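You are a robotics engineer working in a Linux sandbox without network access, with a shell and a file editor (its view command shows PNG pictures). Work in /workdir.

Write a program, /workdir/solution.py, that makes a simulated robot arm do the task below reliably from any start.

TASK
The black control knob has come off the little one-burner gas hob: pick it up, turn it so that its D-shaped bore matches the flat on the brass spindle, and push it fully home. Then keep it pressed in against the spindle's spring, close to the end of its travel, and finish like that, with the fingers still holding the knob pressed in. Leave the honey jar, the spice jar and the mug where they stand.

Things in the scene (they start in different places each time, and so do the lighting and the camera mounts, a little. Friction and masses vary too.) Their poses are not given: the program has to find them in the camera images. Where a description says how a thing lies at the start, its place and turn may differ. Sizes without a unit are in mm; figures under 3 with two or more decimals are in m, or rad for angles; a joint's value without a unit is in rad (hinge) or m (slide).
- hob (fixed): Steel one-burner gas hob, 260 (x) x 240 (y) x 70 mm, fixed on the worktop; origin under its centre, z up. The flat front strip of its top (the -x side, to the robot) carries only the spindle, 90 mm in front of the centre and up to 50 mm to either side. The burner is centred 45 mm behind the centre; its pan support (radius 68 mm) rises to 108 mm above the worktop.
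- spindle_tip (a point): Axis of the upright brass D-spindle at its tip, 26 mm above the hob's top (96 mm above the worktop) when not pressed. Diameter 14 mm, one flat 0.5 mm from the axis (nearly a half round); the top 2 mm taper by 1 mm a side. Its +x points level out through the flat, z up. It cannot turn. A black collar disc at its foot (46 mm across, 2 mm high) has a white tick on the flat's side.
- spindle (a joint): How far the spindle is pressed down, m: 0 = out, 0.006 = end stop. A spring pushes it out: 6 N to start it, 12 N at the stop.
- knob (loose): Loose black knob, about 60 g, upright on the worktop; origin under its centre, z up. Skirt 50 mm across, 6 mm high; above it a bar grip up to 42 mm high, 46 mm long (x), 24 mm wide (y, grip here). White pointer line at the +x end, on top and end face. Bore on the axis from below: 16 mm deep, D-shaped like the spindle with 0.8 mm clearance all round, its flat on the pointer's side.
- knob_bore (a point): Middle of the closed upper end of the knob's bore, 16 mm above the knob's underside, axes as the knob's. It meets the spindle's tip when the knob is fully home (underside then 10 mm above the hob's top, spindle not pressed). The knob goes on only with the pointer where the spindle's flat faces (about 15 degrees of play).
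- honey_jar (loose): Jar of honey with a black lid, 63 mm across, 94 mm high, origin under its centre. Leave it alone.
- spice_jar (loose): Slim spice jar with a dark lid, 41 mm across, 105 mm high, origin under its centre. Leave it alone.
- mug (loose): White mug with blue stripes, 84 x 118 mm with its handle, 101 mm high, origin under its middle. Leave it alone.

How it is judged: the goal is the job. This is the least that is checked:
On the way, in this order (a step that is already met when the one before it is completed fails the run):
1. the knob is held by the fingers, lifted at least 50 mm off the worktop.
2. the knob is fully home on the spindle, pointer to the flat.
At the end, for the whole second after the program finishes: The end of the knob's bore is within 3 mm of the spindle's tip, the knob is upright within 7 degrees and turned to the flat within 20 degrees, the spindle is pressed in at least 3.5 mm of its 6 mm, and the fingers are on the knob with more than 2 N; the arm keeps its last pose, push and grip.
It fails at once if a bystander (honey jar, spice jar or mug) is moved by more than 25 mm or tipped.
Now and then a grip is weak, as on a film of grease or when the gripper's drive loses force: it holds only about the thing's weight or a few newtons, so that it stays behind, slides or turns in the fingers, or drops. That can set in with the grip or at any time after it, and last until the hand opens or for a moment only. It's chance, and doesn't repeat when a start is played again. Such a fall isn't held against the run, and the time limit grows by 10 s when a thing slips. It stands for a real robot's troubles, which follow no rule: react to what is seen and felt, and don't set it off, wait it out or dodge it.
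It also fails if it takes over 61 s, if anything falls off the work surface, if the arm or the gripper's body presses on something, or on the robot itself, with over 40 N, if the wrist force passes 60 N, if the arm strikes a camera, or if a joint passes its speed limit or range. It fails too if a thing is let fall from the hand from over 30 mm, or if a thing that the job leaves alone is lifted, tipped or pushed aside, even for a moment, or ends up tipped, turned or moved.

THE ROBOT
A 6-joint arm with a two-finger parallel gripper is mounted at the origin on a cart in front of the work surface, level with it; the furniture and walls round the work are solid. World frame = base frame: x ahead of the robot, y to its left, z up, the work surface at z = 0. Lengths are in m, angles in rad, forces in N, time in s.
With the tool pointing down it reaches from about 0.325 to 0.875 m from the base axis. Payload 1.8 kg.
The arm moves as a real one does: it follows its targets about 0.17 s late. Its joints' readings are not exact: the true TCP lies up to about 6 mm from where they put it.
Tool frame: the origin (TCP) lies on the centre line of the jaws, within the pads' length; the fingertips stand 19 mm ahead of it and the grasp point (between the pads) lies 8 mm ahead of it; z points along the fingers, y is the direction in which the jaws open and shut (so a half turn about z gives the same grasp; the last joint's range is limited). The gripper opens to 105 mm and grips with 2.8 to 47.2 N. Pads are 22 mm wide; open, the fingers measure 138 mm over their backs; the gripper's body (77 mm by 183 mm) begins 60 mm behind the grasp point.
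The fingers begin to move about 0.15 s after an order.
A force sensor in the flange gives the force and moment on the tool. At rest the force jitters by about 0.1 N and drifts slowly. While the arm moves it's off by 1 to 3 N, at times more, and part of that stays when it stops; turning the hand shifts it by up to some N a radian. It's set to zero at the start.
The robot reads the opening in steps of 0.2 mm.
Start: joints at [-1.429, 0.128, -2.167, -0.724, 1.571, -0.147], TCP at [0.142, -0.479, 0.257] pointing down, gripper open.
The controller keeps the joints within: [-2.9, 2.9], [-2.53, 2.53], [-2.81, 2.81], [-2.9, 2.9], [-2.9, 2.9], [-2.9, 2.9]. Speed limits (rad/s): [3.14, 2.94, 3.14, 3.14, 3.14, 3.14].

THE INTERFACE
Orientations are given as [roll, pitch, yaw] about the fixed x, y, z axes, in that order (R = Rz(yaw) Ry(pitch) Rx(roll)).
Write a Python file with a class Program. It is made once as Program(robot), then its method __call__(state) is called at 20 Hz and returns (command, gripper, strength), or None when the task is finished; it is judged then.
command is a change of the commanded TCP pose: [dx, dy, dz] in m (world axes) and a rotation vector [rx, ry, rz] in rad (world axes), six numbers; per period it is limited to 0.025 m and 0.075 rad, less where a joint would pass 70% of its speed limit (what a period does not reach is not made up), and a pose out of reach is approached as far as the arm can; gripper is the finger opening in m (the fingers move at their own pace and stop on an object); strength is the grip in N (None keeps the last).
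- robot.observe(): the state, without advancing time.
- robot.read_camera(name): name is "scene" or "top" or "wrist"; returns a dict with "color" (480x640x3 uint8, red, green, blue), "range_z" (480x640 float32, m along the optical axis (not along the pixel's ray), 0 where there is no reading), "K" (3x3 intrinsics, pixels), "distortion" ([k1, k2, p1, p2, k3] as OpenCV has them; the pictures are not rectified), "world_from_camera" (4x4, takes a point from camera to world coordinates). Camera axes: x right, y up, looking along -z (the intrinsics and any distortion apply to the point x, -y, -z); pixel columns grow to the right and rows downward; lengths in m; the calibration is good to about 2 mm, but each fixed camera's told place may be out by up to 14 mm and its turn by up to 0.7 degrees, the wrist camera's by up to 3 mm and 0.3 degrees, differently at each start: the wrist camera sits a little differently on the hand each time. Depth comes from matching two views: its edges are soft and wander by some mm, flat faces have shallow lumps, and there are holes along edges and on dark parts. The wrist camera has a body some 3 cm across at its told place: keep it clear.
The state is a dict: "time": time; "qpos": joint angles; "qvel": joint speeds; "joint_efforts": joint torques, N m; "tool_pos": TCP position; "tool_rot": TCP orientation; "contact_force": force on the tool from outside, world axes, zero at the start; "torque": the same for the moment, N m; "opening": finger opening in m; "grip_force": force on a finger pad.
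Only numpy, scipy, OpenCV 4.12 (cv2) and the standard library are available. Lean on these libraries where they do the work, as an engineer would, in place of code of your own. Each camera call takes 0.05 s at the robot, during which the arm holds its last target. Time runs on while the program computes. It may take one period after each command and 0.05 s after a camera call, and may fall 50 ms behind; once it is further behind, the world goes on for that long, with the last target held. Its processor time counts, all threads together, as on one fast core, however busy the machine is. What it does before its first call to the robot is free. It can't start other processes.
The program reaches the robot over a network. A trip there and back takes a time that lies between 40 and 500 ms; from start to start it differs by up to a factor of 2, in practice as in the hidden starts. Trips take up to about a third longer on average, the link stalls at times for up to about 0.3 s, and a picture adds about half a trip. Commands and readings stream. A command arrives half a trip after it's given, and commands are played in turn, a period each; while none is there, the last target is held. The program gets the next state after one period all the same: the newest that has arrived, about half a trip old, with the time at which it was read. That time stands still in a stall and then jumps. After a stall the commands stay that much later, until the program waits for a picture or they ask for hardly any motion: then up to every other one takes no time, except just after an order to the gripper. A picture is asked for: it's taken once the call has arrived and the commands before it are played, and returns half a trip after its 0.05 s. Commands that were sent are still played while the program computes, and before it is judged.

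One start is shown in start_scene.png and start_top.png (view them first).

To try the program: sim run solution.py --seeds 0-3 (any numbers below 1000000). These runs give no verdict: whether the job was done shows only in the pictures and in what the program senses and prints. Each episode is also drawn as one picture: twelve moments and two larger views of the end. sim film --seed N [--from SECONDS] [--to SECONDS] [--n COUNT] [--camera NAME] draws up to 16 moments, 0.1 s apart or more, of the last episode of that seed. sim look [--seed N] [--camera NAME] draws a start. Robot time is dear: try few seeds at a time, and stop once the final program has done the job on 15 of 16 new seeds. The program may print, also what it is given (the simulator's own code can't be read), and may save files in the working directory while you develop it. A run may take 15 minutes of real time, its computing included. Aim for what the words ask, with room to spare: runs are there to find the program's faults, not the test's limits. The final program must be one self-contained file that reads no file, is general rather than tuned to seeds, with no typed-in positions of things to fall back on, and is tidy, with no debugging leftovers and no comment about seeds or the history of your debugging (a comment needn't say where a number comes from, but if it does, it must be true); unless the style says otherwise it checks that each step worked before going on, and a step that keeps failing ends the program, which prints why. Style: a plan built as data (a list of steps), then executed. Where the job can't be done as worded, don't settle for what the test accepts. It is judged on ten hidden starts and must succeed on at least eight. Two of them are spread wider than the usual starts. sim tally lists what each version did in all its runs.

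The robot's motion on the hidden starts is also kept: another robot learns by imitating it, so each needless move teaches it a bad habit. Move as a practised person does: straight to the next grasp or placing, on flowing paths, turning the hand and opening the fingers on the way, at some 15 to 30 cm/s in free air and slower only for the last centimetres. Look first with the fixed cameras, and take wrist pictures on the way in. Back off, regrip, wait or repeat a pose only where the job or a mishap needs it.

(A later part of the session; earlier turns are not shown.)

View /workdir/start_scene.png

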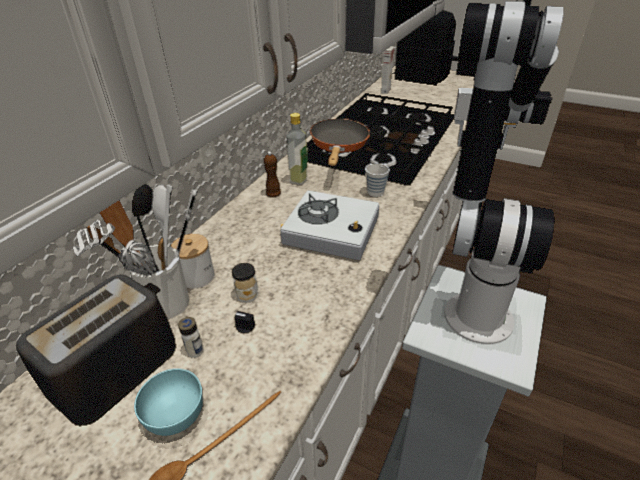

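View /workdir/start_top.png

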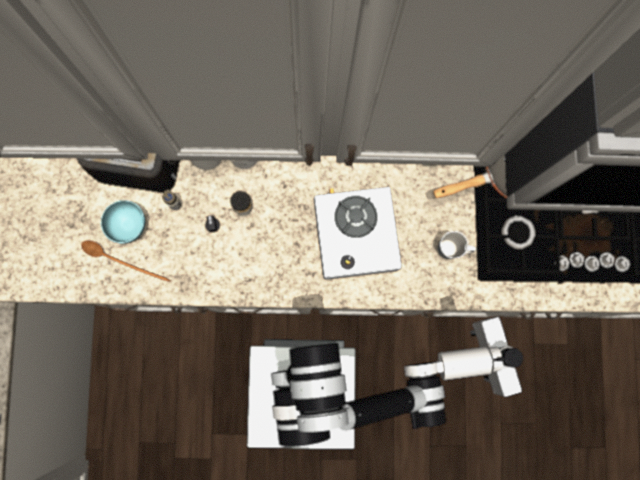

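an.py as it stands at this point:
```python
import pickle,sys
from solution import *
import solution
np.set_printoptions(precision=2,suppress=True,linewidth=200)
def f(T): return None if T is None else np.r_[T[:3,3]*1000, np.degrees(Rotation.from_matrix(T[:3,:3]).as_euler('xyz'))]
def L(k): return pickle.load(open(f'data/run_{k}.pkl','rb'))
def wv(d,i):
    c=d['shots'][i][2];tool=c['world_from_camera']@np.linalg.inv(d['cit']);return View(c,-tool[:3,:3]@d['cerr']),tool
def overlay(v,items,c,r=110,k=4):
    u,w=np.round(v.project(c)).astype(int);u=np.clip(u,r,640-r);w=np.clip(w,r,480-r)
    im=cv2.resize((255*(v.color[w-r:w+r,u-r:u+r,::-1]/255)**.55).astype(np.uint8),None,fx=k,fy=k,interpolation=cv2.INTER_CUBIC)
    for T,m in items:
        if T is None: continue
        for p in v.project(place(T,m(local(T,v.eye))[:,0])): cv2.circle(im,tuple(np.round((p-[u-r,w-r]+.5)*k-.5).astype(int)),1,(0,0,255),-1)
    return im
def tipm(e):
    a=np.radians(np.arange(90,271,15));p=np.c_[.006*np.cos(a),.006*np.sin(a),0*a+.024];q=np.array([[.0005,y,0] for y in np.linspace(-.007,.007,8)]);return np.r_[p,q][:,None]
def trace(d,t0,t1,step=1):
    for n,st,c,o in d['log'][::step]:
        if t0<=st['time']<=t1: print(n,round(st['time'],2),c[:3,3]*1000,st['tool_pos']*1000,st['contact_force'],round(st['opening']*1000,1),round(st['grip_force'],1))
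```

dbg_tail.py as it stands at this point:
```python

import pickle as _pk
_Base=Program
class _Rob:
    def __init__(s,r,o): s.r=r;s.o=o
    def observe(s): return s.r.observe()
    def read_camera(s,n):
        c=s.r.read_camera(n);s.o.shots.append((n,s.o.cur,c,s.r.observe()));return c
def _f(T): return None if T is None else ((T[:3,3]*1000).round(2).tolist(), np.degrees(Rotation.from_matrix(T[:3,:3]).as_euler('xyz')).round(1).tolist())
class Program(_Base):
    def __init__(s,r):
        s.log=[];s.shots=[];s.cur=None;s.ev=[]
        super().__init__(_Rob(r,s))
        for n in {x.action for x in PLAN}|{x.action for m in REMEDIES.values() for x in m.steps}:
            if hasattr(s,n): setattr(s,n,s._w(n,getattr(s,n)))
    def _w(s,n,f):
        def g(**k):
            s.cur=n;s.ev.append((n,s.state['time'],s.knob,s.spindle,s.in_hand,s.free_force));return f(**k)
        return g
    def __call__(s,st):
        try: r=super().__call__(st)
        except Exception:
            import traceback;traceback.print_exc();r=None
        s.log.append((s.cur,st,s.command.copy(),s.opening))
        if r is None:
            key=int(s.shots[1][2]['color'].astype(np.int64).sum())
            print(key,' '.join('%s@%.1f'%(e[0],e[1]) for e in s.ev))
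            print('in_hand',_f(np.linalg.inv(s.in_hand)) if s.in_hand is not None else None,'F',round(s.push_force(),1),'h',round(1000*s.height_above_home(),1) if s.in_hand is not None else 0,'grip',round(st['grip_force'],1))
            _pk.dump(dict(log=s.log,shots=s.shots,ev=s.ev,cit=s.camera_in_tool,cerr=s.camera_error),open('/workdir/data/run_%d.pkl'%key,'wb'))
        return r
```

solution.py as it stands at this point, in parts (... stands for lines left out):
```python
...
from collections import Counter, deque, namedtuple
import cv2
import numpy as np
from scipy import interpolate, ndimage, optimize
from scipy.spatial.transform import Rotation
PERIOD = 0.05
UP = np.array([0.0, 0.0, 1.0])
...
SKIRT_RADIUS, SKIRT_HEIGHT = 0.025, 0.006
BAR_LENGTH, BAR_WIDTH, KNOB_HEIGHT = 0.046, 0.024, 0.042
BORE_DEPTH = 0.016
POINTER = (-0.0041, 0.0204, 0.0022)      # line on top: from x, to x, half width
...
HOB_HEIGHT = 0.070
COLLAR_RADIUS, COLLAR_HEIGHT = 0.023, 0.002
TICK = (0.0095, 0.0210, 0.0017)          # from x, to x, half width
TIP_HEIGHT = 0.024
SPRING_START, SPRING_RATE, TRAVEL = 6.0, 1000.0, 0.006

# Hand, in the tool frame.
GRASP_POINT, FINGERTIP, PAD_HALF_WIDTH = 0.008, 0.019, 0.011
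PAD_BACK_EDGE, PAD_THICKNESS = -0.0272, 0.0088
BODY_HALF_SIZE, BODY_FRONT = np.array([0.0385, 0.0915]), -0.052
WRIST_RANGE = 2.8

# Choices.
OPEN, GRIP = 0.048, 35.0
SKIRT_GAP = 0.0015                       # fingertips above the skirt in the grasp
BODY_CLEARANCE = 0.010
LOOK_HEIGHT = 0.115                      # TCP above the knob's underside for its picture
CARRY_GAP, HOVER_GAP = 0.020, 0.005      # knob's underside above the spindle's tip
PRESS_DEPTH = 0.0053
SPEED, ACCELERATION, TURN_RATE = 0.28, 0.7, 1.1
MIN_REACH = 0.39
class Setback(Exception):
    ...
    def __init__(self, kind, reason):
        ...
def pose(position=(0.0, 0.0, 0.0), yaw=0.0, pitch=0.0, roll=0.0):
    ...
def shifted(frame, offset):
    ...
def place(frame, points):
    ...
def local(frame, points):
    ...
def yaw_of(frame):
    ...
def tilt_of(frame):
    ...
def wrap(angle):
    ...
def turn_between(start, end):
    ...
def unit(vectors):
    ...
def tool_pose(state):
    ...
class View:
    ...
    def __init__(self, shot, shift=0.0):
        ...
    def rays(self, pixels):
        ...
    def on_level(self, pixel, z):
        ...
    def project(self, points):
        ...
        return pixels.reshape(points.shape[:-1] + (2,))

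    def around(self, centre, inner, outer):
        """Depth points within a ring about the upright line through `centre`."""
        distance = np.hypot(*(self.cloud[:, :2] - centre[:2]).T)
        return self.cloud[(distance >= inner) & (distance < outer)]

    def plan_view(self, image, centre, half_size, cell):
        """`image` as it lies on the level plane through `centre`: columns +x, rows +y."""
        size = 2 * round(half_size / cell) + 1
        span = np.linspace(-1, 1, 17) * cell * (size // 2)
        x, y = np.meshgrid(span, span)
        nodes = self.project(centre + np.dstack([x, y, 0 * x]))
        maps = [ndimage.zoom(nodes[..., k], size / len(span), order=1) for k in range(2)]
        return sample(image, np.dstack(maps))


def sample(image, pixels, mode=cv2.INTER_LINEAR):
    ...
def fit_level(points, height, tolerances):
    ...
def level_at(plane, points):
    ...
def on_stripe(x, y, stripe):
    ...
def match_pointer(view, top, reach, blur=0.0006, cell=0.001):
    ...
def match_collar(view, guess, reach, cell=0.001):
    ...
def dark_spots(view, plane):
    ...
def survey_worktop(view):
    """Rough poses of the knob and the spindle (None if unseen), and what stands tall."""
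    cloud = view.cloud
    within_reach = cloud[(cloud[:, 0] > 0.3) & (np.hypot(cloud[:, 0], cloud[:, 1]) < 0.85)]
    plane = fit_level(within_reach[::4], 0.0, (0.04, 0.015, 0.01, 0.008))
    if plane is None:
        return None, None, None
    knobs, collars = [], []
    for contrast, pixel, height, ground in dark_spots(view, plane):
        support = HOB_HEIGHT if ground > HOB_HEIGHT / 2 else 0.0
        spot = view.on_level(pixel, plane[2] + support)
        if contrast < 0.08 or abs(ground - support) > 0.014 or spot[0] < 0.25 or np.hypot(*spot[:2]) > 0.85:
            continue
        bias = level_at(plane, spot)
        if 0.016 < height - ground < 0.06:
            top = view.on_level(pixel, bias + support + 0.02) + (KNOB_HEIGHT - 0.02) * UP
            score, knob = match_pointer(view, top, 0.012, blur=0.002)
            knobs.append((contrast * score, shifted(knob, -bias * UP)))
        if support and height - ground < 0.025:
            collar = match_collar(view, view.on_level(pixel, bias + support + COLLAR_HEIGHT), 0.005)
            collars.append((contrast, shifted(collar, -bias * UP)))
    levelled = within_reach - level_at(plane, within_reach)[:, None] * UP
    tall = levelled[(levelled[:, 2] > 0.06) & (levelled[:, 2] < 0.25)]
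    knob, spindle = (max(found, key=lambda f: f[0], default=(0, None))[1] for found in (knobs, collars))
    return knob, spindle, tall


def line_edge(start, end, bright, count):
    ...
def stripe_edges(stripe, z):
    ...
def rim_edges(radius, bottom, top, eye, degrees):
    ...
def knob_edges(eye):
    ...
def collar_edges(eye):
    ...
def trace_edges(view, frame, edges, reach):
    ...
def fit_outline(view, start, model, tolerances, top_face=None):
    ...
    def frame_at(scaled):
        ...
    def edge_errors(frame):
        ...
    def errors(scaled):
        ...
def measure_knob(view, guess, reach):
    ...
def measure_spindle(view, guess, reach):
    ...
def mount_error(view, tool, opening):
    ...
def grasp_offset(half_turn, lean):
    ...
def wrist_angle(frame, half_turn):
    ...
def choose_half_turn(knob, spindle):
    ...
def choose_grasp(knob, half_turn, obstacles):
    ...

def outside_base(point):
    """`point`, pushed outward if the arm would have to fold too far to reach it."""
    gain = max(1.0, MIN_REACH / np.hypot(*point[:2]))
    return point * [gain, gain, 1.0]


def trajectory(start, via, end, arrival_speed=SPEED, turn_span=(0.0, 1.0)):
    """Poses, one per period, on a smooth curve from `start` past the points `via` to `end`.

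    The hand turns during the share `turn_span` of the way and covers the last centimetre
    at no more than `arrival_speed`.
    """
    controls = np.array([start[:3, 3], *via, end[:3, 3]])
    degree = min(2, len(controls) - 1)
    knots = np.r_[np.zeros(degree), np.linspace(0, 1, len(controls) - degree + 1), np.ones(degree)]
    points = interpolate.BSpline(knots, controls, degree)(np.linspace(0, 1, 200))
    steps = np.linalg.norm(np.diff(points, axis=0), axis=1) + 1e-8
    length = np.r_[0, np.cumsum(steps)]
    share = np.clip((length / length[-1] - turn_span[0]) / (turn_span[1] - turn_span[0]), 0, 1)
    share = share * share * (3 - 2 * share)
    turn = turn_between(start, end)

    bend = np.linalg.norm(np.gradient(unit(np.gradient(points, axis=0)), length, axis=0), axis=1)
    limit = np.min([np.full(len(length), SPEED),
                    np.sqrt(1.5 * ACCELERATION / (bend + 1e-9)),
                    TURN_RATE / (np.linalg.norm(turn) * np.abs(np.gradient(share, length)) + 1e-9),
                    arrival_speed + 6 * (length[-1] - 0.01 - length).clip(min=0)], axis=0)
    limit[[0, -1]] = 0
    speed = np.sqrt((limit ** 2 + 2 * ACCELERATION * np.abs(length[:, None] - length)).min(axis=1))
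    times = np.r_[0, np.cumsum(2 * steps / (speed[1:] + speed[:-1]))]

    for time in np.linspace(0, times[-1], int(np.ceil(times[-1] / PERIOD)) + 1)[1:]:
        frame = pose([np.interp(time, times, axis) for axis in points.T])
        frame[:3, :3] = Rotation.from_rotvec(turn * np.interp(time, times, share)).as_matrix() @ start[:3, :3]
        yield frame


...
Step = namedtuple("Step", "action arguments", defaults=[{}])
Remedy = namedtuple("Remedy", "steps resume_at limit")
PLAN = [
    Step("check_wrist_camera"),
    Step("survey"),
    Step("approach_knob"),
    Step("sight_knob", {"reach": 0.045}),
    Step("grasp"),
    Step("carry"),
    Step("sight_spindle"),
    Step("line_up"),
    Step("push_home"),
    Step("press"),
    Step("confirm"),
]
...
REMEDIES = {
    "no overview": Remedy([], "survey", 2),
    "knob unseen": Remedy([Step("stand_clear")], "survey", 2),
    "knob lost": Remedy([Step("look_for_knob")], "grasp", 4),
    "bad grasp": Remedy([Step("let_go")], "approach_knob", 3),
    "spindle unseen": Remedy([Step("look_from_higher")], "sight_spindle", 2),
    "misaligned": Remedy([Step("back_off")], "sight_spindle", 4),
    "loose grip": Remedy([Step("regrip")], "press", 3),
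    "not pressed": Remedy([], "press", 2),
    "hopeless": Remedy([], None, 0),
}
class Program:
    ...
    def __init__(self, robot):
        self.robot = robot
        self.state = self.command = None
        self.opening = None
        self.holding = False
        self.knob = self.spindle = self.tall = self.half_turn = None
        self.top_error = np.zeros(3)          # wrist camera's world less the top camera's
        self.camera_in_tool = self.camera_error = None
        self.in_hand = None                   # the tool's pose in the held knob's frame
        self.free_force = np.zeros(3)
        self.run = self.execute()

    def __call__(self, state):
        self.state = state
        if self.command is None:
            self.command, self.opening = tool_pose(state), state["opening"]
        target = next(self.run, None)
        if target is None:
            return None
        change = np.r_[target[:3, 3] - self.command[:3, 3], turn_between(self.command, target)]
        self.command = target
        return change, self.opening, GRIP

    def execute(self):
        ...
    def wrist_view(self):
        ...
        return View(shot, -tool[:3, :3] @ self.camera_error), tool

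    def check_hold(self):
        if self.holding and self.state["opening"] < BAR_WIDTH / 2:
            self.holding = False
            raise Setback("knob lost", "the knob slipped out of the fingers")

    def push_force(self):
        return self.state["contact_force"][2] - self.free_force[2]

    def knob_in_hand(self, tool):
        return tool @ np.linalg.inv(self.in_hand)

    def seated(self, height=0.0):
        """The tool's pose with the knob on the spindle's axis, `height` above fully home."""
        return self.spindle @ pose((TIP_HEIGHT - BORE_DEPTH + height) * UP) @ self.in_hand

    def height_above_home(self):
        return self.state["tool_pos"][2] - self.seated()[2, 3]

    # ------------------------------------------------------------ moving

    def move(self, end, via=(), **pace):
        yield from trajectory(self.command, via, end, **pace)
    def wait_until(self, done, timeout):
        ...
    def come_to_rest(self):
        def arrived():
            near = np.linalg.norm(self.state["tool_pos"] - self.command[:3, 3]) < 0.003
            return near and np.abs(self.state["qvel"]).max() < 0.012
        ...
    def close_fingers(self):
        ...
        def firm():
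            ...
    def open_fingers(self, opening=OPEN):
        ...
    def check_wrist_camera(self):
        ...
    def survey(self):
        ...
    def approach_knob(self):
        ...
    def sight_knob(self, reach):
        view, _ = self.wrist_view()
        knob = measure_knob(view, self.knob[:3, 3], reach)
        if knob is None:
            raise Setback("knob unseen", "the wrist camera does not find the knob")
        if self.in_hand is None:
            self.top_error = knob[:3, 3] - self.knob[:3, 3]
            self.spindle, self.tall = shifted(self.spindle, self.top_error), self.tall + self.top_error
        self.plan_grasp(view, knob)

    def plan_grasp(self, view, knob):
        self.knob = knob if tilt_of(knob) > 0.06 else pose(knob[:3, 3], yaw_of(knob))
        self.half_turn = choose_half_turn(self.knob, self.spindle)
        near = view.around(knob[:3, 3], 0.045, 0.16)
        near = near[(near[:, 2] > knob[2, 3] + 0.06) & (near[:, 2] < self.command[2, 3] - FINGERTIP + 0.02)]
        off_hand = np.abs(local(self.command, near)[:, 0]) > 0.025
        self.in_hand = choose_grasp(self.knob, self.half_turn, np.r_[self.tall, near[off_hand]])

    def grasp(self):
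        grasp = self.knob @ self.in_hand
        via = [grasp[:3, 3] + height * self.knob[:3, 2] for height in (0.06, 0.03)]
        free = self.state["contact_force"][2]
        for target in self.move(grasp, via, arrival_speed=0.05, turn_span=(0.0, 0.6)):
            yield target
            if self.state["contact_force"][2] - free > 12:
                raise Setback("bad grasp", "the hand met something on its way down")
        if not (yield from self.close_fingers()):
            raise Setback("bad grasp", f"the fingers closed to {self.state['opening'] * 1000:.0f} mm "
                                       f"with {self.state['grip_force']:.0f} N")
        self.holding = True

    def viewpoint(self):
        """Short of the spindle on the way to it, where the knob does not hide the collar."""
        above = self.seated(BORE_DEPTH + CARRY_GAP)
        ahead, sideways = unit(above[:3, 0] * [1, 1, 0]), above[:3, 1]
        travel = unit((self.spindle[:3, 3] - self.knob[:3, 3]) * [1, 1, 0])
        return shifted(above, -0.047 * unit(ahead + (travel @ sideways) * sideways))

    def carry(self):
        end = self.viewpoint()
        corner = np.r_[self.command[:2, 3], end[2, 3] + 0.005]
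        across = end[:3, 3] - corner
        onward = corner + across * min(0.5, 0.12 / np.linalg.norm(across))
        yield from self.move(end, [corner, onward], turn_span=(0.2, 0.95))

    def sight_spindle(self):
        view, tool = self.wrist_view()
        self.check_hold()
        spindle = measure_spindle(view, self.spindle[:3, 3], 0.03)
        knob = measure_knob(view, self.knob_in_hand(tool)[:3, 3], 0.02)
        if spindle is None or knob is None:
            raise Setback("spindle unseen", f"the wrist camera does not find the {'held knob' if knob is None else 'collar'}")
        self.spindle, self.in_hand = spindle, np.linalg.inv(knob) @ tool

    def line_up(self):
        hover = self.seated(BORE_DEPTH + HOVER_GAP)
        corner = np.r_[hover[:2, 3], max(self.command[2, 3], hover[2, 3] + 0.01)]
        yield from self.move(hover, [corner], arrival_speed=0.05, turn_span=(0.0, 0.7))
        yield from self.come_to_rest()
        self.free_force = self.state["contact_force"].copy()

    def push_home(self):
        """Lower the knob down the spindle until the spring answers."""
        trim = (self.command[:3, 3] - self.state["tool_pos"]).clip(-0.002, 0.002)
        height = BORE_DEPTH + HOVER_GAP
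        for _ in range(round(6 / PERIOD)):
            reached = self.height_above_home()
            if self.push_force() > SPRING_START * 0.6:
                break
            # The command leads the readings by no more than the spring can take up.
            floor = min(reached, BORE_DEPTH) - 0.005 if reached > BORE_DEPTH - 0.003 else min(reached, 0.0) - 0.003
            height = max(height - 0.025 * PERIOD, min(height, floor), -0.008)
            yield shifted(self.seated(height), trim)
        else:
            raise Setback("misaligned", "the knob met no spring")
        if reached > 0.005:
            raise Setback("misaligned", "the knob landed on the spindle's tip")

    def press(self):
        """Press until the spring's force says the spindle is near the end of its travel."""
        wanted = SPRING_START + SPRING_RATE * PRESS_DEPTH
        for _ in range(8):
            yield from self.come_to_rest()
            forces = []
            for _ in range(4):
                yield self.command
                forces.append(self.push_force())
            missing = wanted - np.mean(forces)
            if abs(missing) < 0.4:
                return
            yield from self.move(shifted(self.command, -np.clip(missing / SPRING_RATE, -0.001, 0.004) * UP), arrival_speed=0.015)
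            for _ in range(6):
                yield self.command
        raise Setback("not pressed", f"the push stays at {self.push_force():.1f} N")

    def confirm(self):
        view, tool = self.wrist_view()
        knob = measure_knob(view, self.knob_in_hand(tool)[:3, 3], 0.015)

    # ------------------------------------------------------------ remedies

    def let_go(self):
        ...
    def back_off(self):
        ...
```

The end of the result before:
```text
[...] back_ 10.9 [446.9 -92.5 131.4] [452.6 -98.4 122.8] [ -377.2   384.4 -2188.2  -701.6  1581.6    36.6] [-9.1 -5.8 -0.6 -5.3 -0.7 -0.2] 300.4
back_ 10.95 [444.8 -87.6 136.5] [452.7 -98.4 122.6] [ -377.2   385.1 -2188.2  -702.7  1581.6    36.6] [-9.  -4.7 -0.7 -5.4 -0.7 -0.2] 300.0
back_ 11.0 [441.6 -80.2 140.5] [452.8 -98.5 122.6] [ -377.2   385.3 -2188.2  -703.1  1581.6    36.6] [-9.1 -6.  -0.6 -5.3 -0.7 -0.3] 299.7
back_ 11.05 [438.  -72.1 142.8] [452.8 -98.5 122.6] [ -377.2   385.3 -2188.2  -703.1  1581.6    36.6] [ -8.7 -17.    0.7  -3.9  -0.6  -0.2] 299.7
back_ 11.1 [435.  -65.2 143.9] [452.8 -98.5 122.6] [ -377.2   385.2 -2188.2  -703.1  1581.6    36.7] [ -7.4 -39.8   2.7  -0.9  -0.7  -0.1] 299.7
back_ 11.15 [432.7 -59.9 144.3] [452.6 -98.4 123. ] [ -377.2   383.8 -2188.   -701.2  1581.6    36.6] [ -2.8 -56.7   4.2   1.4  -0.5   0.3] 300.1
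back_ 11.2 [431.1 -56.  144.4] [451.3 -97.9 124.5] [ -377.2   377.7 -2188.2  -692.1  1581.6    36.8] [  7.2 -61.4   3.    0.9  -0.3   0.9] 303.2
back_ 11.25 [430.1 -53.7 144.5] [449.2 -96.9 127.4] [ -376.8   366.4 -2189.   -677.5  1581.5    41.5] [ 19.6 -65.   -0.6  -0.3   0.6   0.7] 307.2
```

```bash
cd /workdir; cat > kin.py <<'E'
from an import *
import glob
Q=[];T=[]
for k in glob.glob('data/run_*.pkl')[:3]:
    for n,st,c,o in pickle.load(open(k,'rb'))['log'][::3]: Q.append(st['qpos']);T.append(tool_pose(st))
Q=np.array(Q);T=np.array(T)
def rot(ax,a): return Rotation.from_rotvec(np.outer(a,ax)).as_matrix()
def fk(Q,p,s5=1,s6=1):
    R=rot([0,0,1],Q[:,0]);P=np.zeros((len(Q),3))+R@np.array([p[5],p[1],p[0]])
    R=R@rot([0,1,0],Q[:,1]);P=P+R@np.array([p[6],0,p[2]])
    R=R@rot([0,1,0],-Q[:,2]);P=P+R@np.array([p[7],0,p[3]])
    R=R@rot([0,1,0],Q[:,3]);P=P+R@np.array([p[8],0,p[4]])
    R=R@rot([0,0,1],s5*(Q[:,4]-np.pi/2));P=P+R@np.array([p[9],0,0])
    R=R@rot([1,0,0],Q[:,5])@np.array([[0,0,1],[0,-1,0],[1,0,0]])
    return P,R
for s5 in (1,-1):
    r=optimize.least_squares(lambda p:(fk(Q,p,s5)[0]-T[:,:3,3]).ravel(),np.ones(10)*.1)
    print(s5,r.x*1000,np.abs(r.fun).max(),np.abs(fk(Q,r.x,s5)[1]-T[:,:3,:3]).max())
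E
python3 kin.py
```

```text
1 [276.99  73.1  393.67 321.17 203.75   0.     0.     0.    -0.   197.18] 1.2490031231493504e-10 8.881784197001252e-16
-1 [ 277.74   73.15  393.4   324.05  203.06   -0.81   -2.04   -2.4   392.88 -196.12] 0.0034661333017703966 0.29788297524289353
```

```bash
cd /workdir; cat > kin2.py <<'E'
from an import *
def rot(ax,a): return Rotation.from_rotvec(np.array(ax)*a).as_matrix()
def fk(q):
    R=rot([0,0,1],q[0]);P=R@[0,.0731,.27699]
    R=R@rot([0,1,0],q[1]);P=P+R@[0,0,.39367]
    R=R@rot([0,1,0],-q[2]);P=P+R@[0,0,.32117]
    R=R@rot([0,1,0],q[3]);P=P+R@[0,0,.20375]
    R=R@rot([0,0,1],q[4]-np.pi/2);P=P+R@[.19718,0,0]
    R=R@rot([1,0,0],q[5])@np.array([[0,0,1],[0,-1,0],[1,0,0]])
    T=np.eye(4);T[:3,:3]=R;T[:3,3]=P;return T
def ik(T,q):
    def e(q):
        F=fk(q);return np.r_[F[:3,3]-T[:3,3],turn_between(T,F)]
    return optimize.root(e,q,tol=1e-9).x
def series(d):
    t=np.array([l[1]['time'] for l in d['log']]);q=np.array([l[1]['qpos'] for l in d['log']]);tau=np.array([l[1]['joint_efforts'] for l in d['log']])
    qc=[];p=q[0]
    for l in d['log']: p=ik(l[2],p);qc.append(p)
    return t,q,np.array(qc),tau
def plot(rows,t,t0,t1,fn):
    im=np.full((300*len(rows),1800,3),255,np.uint8)
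    for i,row in enumerate(rows):
        k=(t>t0)&(t<t1);lo=min(r[k].min() for r in row);hi=max(r[k].max() for r in row)
        for x in np.arange(np.ceil(t0),t1,.5): cv2.line(im,(int((x-t0)/(t1-t0)*1800),i*300),(int((x-t0)/(t1-t0)*1800),i*300+300),(220,220,220));cv2.putText(im,str(x),(int((x-t0)/(t1-t0)*1800),12),0,.4,(0,0,0))
        for r,c in zip(row,[(0,0,255),(255,0,0),(0,160,0)]):
            cv2.polylines(im,[np.c_[(t[k]-t0)/(t1-t0)*1800,i*300+290-(r[k]-lo)/(hi-lo)*280].astype(np.int32)],False,c,2)
        cv2.putText(im,'%.1f..%.1f'%(lo,hi),(5,i*300+30),0,.7,(0,0,0),2);cv2.line(im,(0,i*300),(1800,i*300),(0,0,0))
    cv2.imwrite(fn,im)
if __name__=='__main__':
    t,q,qc,tau=series(L(108953223))
    plot([[q[:,2]*1e3,qc[:,2]*1e3],[tau[:,2]],[q[:,1]*1e3,qc[:,1]*1e3],[tau[:,1]],[q[:,0]*1e3,qc[:,0]*1e3],[tau[:,0]]],t,7.7,14,'a.png')
    for i in range(len(t)):
        if 8.8<t[i]<10.2: print(round(t[i],2),(qc[i]-q[i])*1e3,tau[i])
    for z in (.03,.06,.1,.12,.14,.16,.2):
        for lean in (0,.3):
          print(z,lean,[(ik(pose([x,0,z-.001],0,lean,np.pi),q[-1])-ik(pose([x,0,z],0,lean,np.pi),q[-1]))[1:4]*1e3 for x in (.4,.5)])
E
python3 kin2.py
```

View /workdir/a.png

```text
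8.84 [-0.85 11.    1.08 -8.8  -0.04 -1.77] [-10.35  -8.21  18.58  -5.7   -0.85  -0.63]
8.89 [-0.02  6.76  1.05 -5.22  0.32 -0.68] [-10.63 -11.54  18.84  -5.68  -0.87  -0.65]
8.94 [ 0.38  3.96  1.03 -2.98  0.52 -0.1 ] [-10.98 -12.09  18.91  -5.76  -0.79  -0.6 ]
8.99 [ 0.5   2.62  1.01 -1.53  0.62  0.28] [-11.16 -10.55  18.97  -5.77  -0.91  -0.61]
9.04 [ 0.54  2.31  1.02 -0.63  0.64  0.48] [-11.17  -8.41  19.07  -5.76  -0.95  -0.73]
9.09 [ 1.25  7.63 -0.27 -6.66  0.93  1.28] [-11.27  -8.59  19.33  -5.66  -0.88  -0.73]
9.14 [  1.28  10.72  -1.43 -10.67   0.94   1.34] [-11.29  -8.69  19.28  -5.69  -0.8   -0.72]
9.19 [  1.25  13.86  -2.59 -14.84   0.98   1.36] [-11.33  -8.76  19.45  -5.74  -0.81  -0.58]
9.24 [  1.23  16.99  -3.74 -19.04   0.96   1.37] [-11.46  -8.76  19.46  -5.69  -0.86  -0.62]
9.29 [  1.23  20.12  -4.84 -23.24   0.98   1.38] [-11.43  -7.14  19.58  -5.86  -0.82  -0.65]
9.34 [  1.24  23.23  -5.96 -26.52   0.98   1.36] [-10.63  -0.43  18.8   -5.93  -0.86  -0.63]
9.39 [  1.27  25.28  -7.08 -27.99   0.99   1.37] [-10.3    0.65  17.51  -5.73  -0.74  -0.53]
9.44 [  1.26  26.07  -8.16 -28.78   0.95   1.36] [-10.18  -0.91  15.82  -5.8   -0.77  -0.53]
9.49 [  1.28  22.81  -8.15 -25.11   0.96   1.38] [-9.93 -3.21 13.63 -5.83 -0.73 -0.43]
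9.54 [  1.22  19.15  -8.14 -21.16   0.97   1.35] [-9.76 -4.91 11.18 -5.85 -0.81 -0.44]
9.59 [  1.26  15.44  -8.16 -17.07   0.98   1.36] [-9.63 -5.85  8.33 -5.84 -0.72 -0.28]
9.64 [ 1.27  9.95 -7.5  -9.98  0.95  1.4 ] [-9.42 -5.68  5.23 -5.83 -0.71 -0.26]
9.69 [ 1.56  0.37 -5.69  3.08  1.02  1.64] [-9.21 -4.68  1.83 -5.53 -0.75 -0.14]
9.74 [  2.82 -13.43  -3.73  19.8    1.44   2.9 ] [-9.12 -6.08 -0.21 -5.45 -0.64 -0.14]
9.79 [  6.58 -30.84  -3.69  37.62   2.57   6.43] [-9.15 -6.64 -0.7  -5.43 -0.67 -0.14]
9.84 [ 14.02 -49.89  -8.16  52.25   4.9   13.52] [-9.13 -6.58 -0.96 -5.38 -0.67 -0.18]
9.89 [ 25.44 -68.09 -18.06  60.3    8.42  24.42] [-9.04 -8.59 -0.56 -5.02 -0.67 -0.22]
9.94 [ 38.39 -82.66 -30.8   61.65  12.43  36.72] [ -8.52 -22.68   0.81  -3.49  -0.56  -0.06]
9.99 [ 49.49 -92.5  -42.13  59.72  15.84  47.29] [ -6.2  -45.97   2.68  -0.11  -0.56  -0.06]
10.04 [ 58.31 -96.79 -51.5   53.7   18.53  55.65] [ -0.22 -59.12   3.62   1.49  -0.52   0.4 ]
10.09 [ 64.71 -93.88 -57.95  41.28  20.53  60.33] [ 11.97 -60.95   1.03   0.76  -0.12   0.68]
10.14 [ 67.33 -84.14 -60.11  25.56  21.76  58.52] [ 20.99 -63.01  -1.24  -0.24   0.82   0.62]
10.19 [ 63.   -68.51 -55.33  13.42  20.37  51.94] [ 20.97 -53.01  -0.67  -0.52   1.04   0.73]
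0.03 0 [array([ 4.79,  0.8 , -3.99]), array([ 3.45,  0.54, -2.91])]
0.03 0.3 [array([ 3.88, -0.  , -3.89]), array([ 2.79, -0.01, -2.79])]
0.06 0 [array([ 5.15,  0.33, -4.81]), array([ 3.46,  0.22, -3.24])]
0.06 0.3 [array([ 3.79, -0.37, -4.15]), array([ 2.68, -0.28, -2.96])]
0.1 0 [array([ 5.29, -0.32, -5.61]), array([ 3.38, -0.21, -3.59])]
0.1 0.3 [array([ 3.5 , -0.83, -4.33]), array([ 2.49, -0.64, -3.13])]
0.12 0 [array([ 5.18, -0.64, -5.82]), array([ 3.29, -0.43, -3.72])]
0.12 0.3 [array([ 3.3 , -1.04, -4.34]), array([ 2.37, -0.82, -3.18])]
0.14 0 [array([ 4.95, -0.94, -5.89]), array([ 3.17, -0.64, -3.81])]
0.14 0.3 [array([ 3.07, -1.24, -4.31]), array([ 2.23, -0.99, -3.22])]
0.16 0 [array([ 4.62, -1.21, -5.83]), array([ 3.02, -0.84, -3.86])]
0.16 0.3 [array([ 2.82, -1.43, -4.25]), array([ 2.09, -1.15, -3.24])]
0.2 0 [array([ 3.8 , -1.66, -5.46]), array([ 2.65, -1.22, -3.87])]
0.2 0.3 [array([ 2.3 , -1.76, -4.06]), array([ 1.78, -1.47, -3.25])]
```

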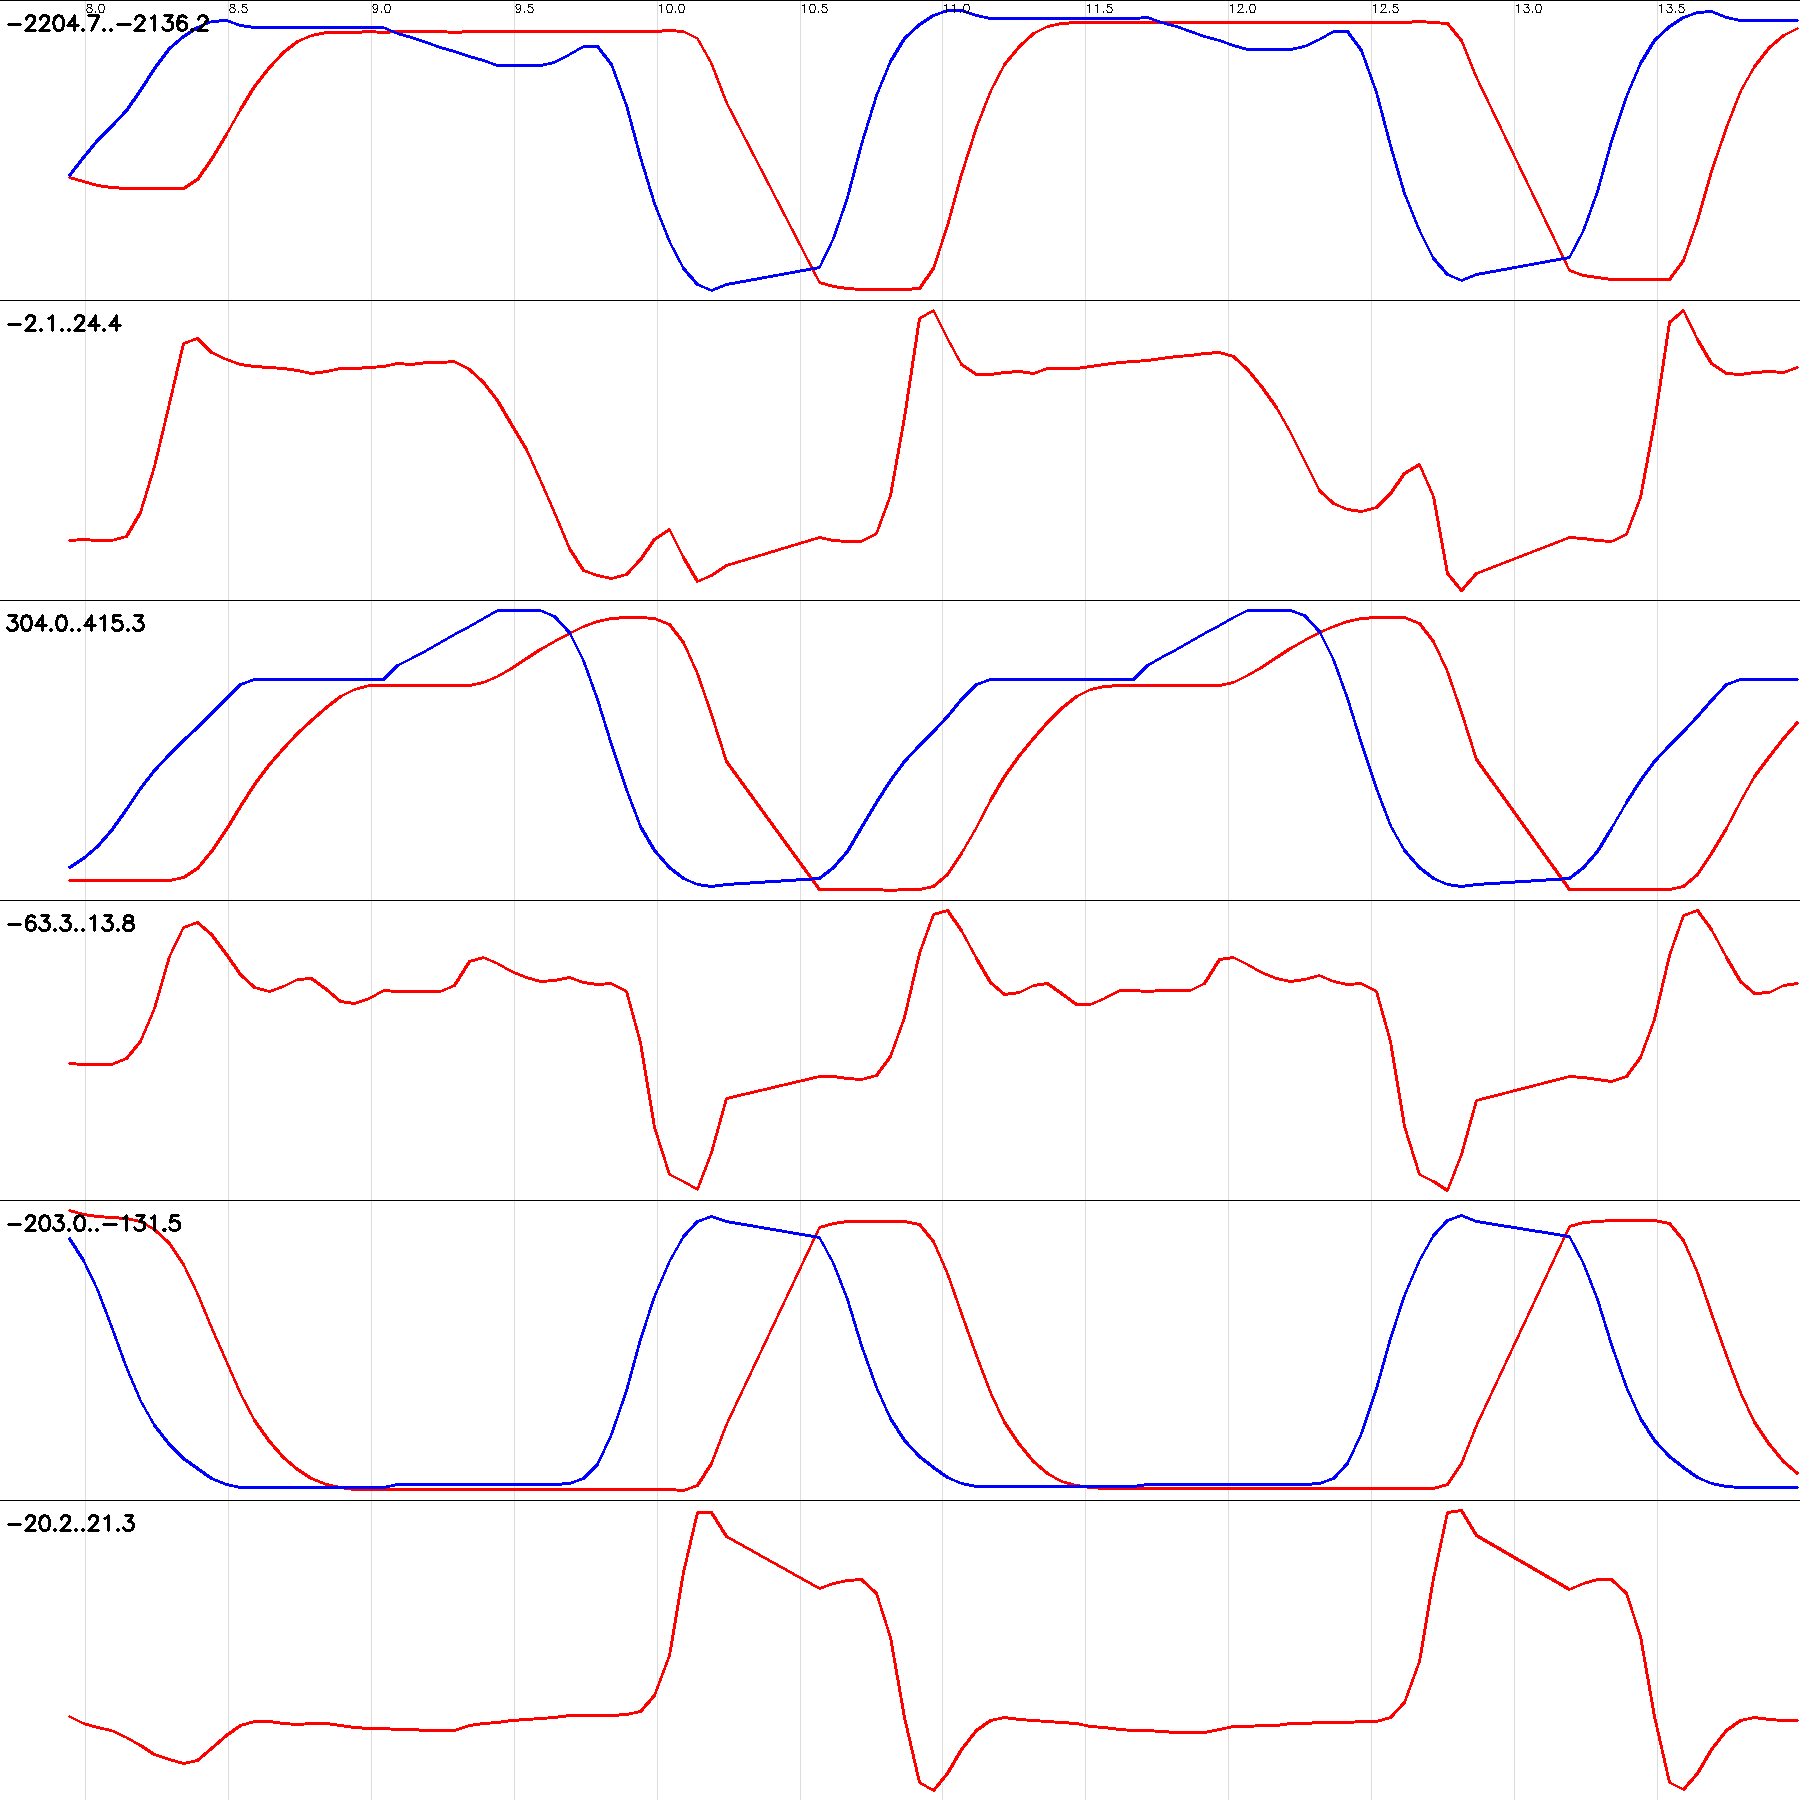

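```bash
cd /workdir; python3 - <<'E'
s=open('solution.py').read()
def rep(a,b):
    global s
    assert s.count(a)==1,(s.count(a),a); s=s.replace(a,b)
def between(a,b,new):
    global s
    i=s.index(a);j=s.index(b,i);s=s[:i]+new+s[j:]
rep('''WRIST_RANGE = 2.8
''','''WRIST_RANGE = 2.8

# Arm: the shoulder's height and the links from it to the elbow and on to the fourth joint.
SHOULDER_HEIGHT, UPPER_ARM, FOREARM = 0.2770, 0.3937, 0.3212
''')
rep('''    def plan_view(''','''    def solid_points(self):
        """The depth points without those smeared between near and far things."""
        window = np.ones((5, 5))
        spread = cv2.dilate(self.depth, window) - cv2.erode(np.where(self.depth > 0, self.depth, np.inf), window)
        return self.cloud[(spread < 0.04 * self.depth)[self.pixels[:, 1], self.pixels[:, 0]]]

    def plan_view(''')
rep('''    levelled = within_reach - level_at(plane, within_reach)[:, None] * UP
    tall = levelled[(levelled[:, 2] > 0.06) & (levelled[:, 2] < 0.25)]
''','''    solid = view.solid_points()
    solid[:, 2] -= level_at(plane, solid)
    tall = solid[(solid[:, 2] > 0.06) & (solid[:, 2] < 0.25)]
''')
between("        near = view.around(knob[:3, 3], 0.045, 0.16)","    def grasp(",'''        seen = view.solid_points()
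        in_tool = local(tool, seen)
        beside_hand = (in_tool[:, 2] > FINGERTIP + 0.005) | ((np.abs(in_tool[:, 0]) > 0.025) & (in_tool[:, 2] > -0.04))
        obstacles = np.r_[self.tall, seen[beside_hand & (seen[:, 2] > knob[2, 3] + 0.06)]]
        self.in_hand = choose_grasp(self.knob, self.half_turn, obstacles)

''')
rep("def plan_grasp(self, view, knob)","def plan_grasp(self, view, tool, knob)")
rep("self.plan_grasp(view, knob)","self.plan_grasp(view, tool, knob)")
rep("view, _ = self.wrist_view()","view, tool = self.wrist_view()")
rep('''def trajectory(''','''def with_elbow_still(target, pivot, state):
    """`target`, tipped slightly about `pivot` so that the elbow keeps its angle in `state`.

    The elbow sticks on small reversals, which would bend a slow descent by millimetres.
    """
    base, shoulder, elbow = state["qpos"][:3]
    outward = np.array([np.cos(base), np.sin(base), 0.0])
    axis = np.cross(UP, outward)
    arm = sum(length * (np.sin(angle) * outward + np.cos(angle) * UP)
              for length, angle in ((UPPER_ARM, shoulder), (FOREARM, shoulder - elbow)))
    wrist = SHOULDER_HEIGHT * UP + arm
    moved = place(target, local(tool_pose(state), wrist))
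    angle = (wrist - moved) @ arm / (np.cross(axis, moved - pivot) @ arm)
    tip = np.eye(4)
    tip[:3, :3] = Rotation.from_rotvec(angle * axis).as_matrix()
    return pose(pivot) @ tip @ pose(-pivot) @ target


def trajectory(''')
between("        ahead, sideways = unit(","    def carry(",'''        travel = self.spindle[:2, 3] - self.knob[:2, 3]
        heading = yaw_of(above) + np.clip(wrap(np.arctan2(travel[1], travel[0]) - yaw_of(above)), -1.0, 1.0)
        return shifted(above, -0.05 * np.array([np.cos(heading), np.sin(heading), 0.0]))

''')
between("    def line_up(","    def confirm(",'''    def line_up(self):
        yield from self.move(self.seated(BORE_DEPTH + HOVER_GAP), arrival_speed=0.06, turn_span=(0.0, 0.8))
        yield from self.come_to_rest()
        self.lined_up, self.height = self.state, BORE_DEPTH + HOVER_GAP
        self.free_force = np.mean([state["contact_force"] for state in self.recent], axis=0)

    def lower_towards(self, height, speed):
        """The next pose down the spindle's axis; it never goes back up."""
        self.height -= np.clip((self.height - height) * 0.5, 0.0, speed * PERIOD)
        target = self.seated(self.height)
        return with_elbow_still(target, self.knob_in_hand(target)[:3, 3], self.lined_up)

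    def push_home(self):
        """Lower the knob down the spindle until the spring answers."""
        for tick in range(round(6 / PERIOD)):
            reached = self.height_above_home(self.state)
            if self.push_force(self.state) > SPRING_START * 0.7:
                break
            # The command leads the readings by no more than the spring can take up.
            entered = reached < BORE_DEPTH - 0.002
            floor = max(min(reached, 0.0) - 0.004, -0.012) if entered else BORE_DEPTH - 0.0055
            yield self.lower_towards(floor, min(0.006 * (tick + 1), 0.025))
        else:
            raise Setback("misaligned", "the knob met no spring")
        if reached > 0.005:
            raise Setback("misaligned", "the knob landed on the spindle's tip")

    def press(self):
        """Press until the spring's force says the spindle is near the end of its travel."""
        wanted = SPRING_START + SPRING_RATE * PRESS_DEPTH
        for _ in range(round(5 / PERIOD)):
            loaded = [(self.height_above_home(s), self.push_force(s)) for s in self.recent]
            loaded = [reading for reading in loaded if reading[1] > SPRING_START * 0.7]
            height, force = np.mean(loaded, axis=0) if loaded else (self.height, SPRING_START)
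            if force > wanted - 0.4 and self.at_rest():
                return
            yield self.lower_towards(max(height - (wanted - force) / SPRING_RATE, -0.012), 0.012)
        raise Setback("not pressed", f"the push stays at {force:.1f} N")

''')
rep('''    def push_force(self):
        return self.state["contact_force"][2] - self.free_force[2]
''','''    def push_force(self, state):
        return state["contact_force"][2] - self.free_force[2]

    def at_rest(self):
        return np.abs(self.state["qvel"]).max() < 0.015
''')
rep('''    def height_above_home(self):
        return self.state["tool_pos"][2] - self.seated()[2, 3]''','''    def height_above_home(self, state):
        return self.knob_in_hand(tool_pose(state))[2, 3] - self.knob_in_hand(self.seated())[2, 3]''')
rep('''near and np.abs(self.state["qvel"]).max() < 0.012''','near and self.at_rest()')
rep('''        self.state = state
        if self.command''','''        self.state = state
        self.recent.append(state)
        if self.command''')
rep('''        self.opening = None
''','''        self.recent = deque(maxlen=5)
        self.opening = None
''')
open('solution.py','w').write(s)
E
sed -i 's/s.push_force()/s.push_force(st)/; s/s.height_above_home()/s.height_above_home(st)/' dbg_tail.py
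cat solution.py dbg_tail.py > dbg.py; sim run dbg.py --seeds 0-2
```

```text
seed 0: ran (27.8 s, 0.12 s of it while the program computed)
  peaks (forces smoothed over 0.04 s; joint_speed as a share of its limit): {'wrist_N': 9.51, 'joint_speed': 0.26}
  printed:
    16.3 s, press: the push stays at 9.7 N; recovering.
    21.3 s, press: the push stays at 9.7 N; recovering.
    Giving up in press: the push stays at 9.7 N.
    117046017 check_wrist_camera@0.0 survey@0.0 approach_knob@0.0 sight_knob@4.3 grasp@4.6 carry@6.1 sight_spindle@8.4 line_up@8.7 push_home@9.8 press@11.3 press@16.3 press@21.3
    in_hand ([-0.74, 0.04, 27.94], [179.9, -1.5, 0.2]) F 9.8 h -3.9 grip 35.0
seed 1: ran (26.87 s, 0.11 s of it while the program computed)
  peaks (forces smoothed over 0.04 s; joint_speed as a share of its limit): {'wrist_N': 9.58, 'joint_speed': 0.3}
  printed:
    15.4 s, press: the push stays at 9.9 N; recovering.
    20.4 s, press: the push stays at 10.1 N; recovering.
    Giving up in press: the push stays at 9.9 N.
    108953223 check_wrist_camera@0.0 survey@0.0 approach_knob@0.0 sight_knob@4.0 grasp@4.2 carry@5.8 sight_spindle@7.5 line_up@7.8 push_home@8.9 press@10.4 press@15.4 press@20.4
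    in_hand ([-0.13, 0.11, 27.23], [179.9, -1.1, 0.1]) F 10.0 h -3.5 grip 35.0
seed 2: ran (27.78 s, 0.2 s of it while the program computed)
  peaks (forces smoothed over 0.04 s; joint_speed as a share of its limit): {'wrist_N': 11.9, 'joint_speed': 0.28}
  printed:
    16.3 s, press: the push stays at 10.2 N; recovering.
    21.3 s, press: the push stays at 10.1 N; recovering.
    Giving up in press: the push stays at 10.2 N.
    102341238 check_wrist_camera@0.0 survey@0.0 approach_knob@0.0 sight_knob@4.2 grasp@4.5 carry@6.0 sight_spindle@8.3 line_up@8.6 push_home@9.7 press@11.3 press@16.3 press@21.3
    in_hand ([-0.35, 0.26, 27.32], [179.6, -1.3, 0.4]) F 10.4 h -4.3 grip 35.0
seed 0 drawn, picture: /workdir/pics/film_16_0.png
seed 1 drawn, picture: /workdir/pics/film_16_1.png
seed 2 drawn, picture: /workdir/pics/film_16_2.png
3 run
```

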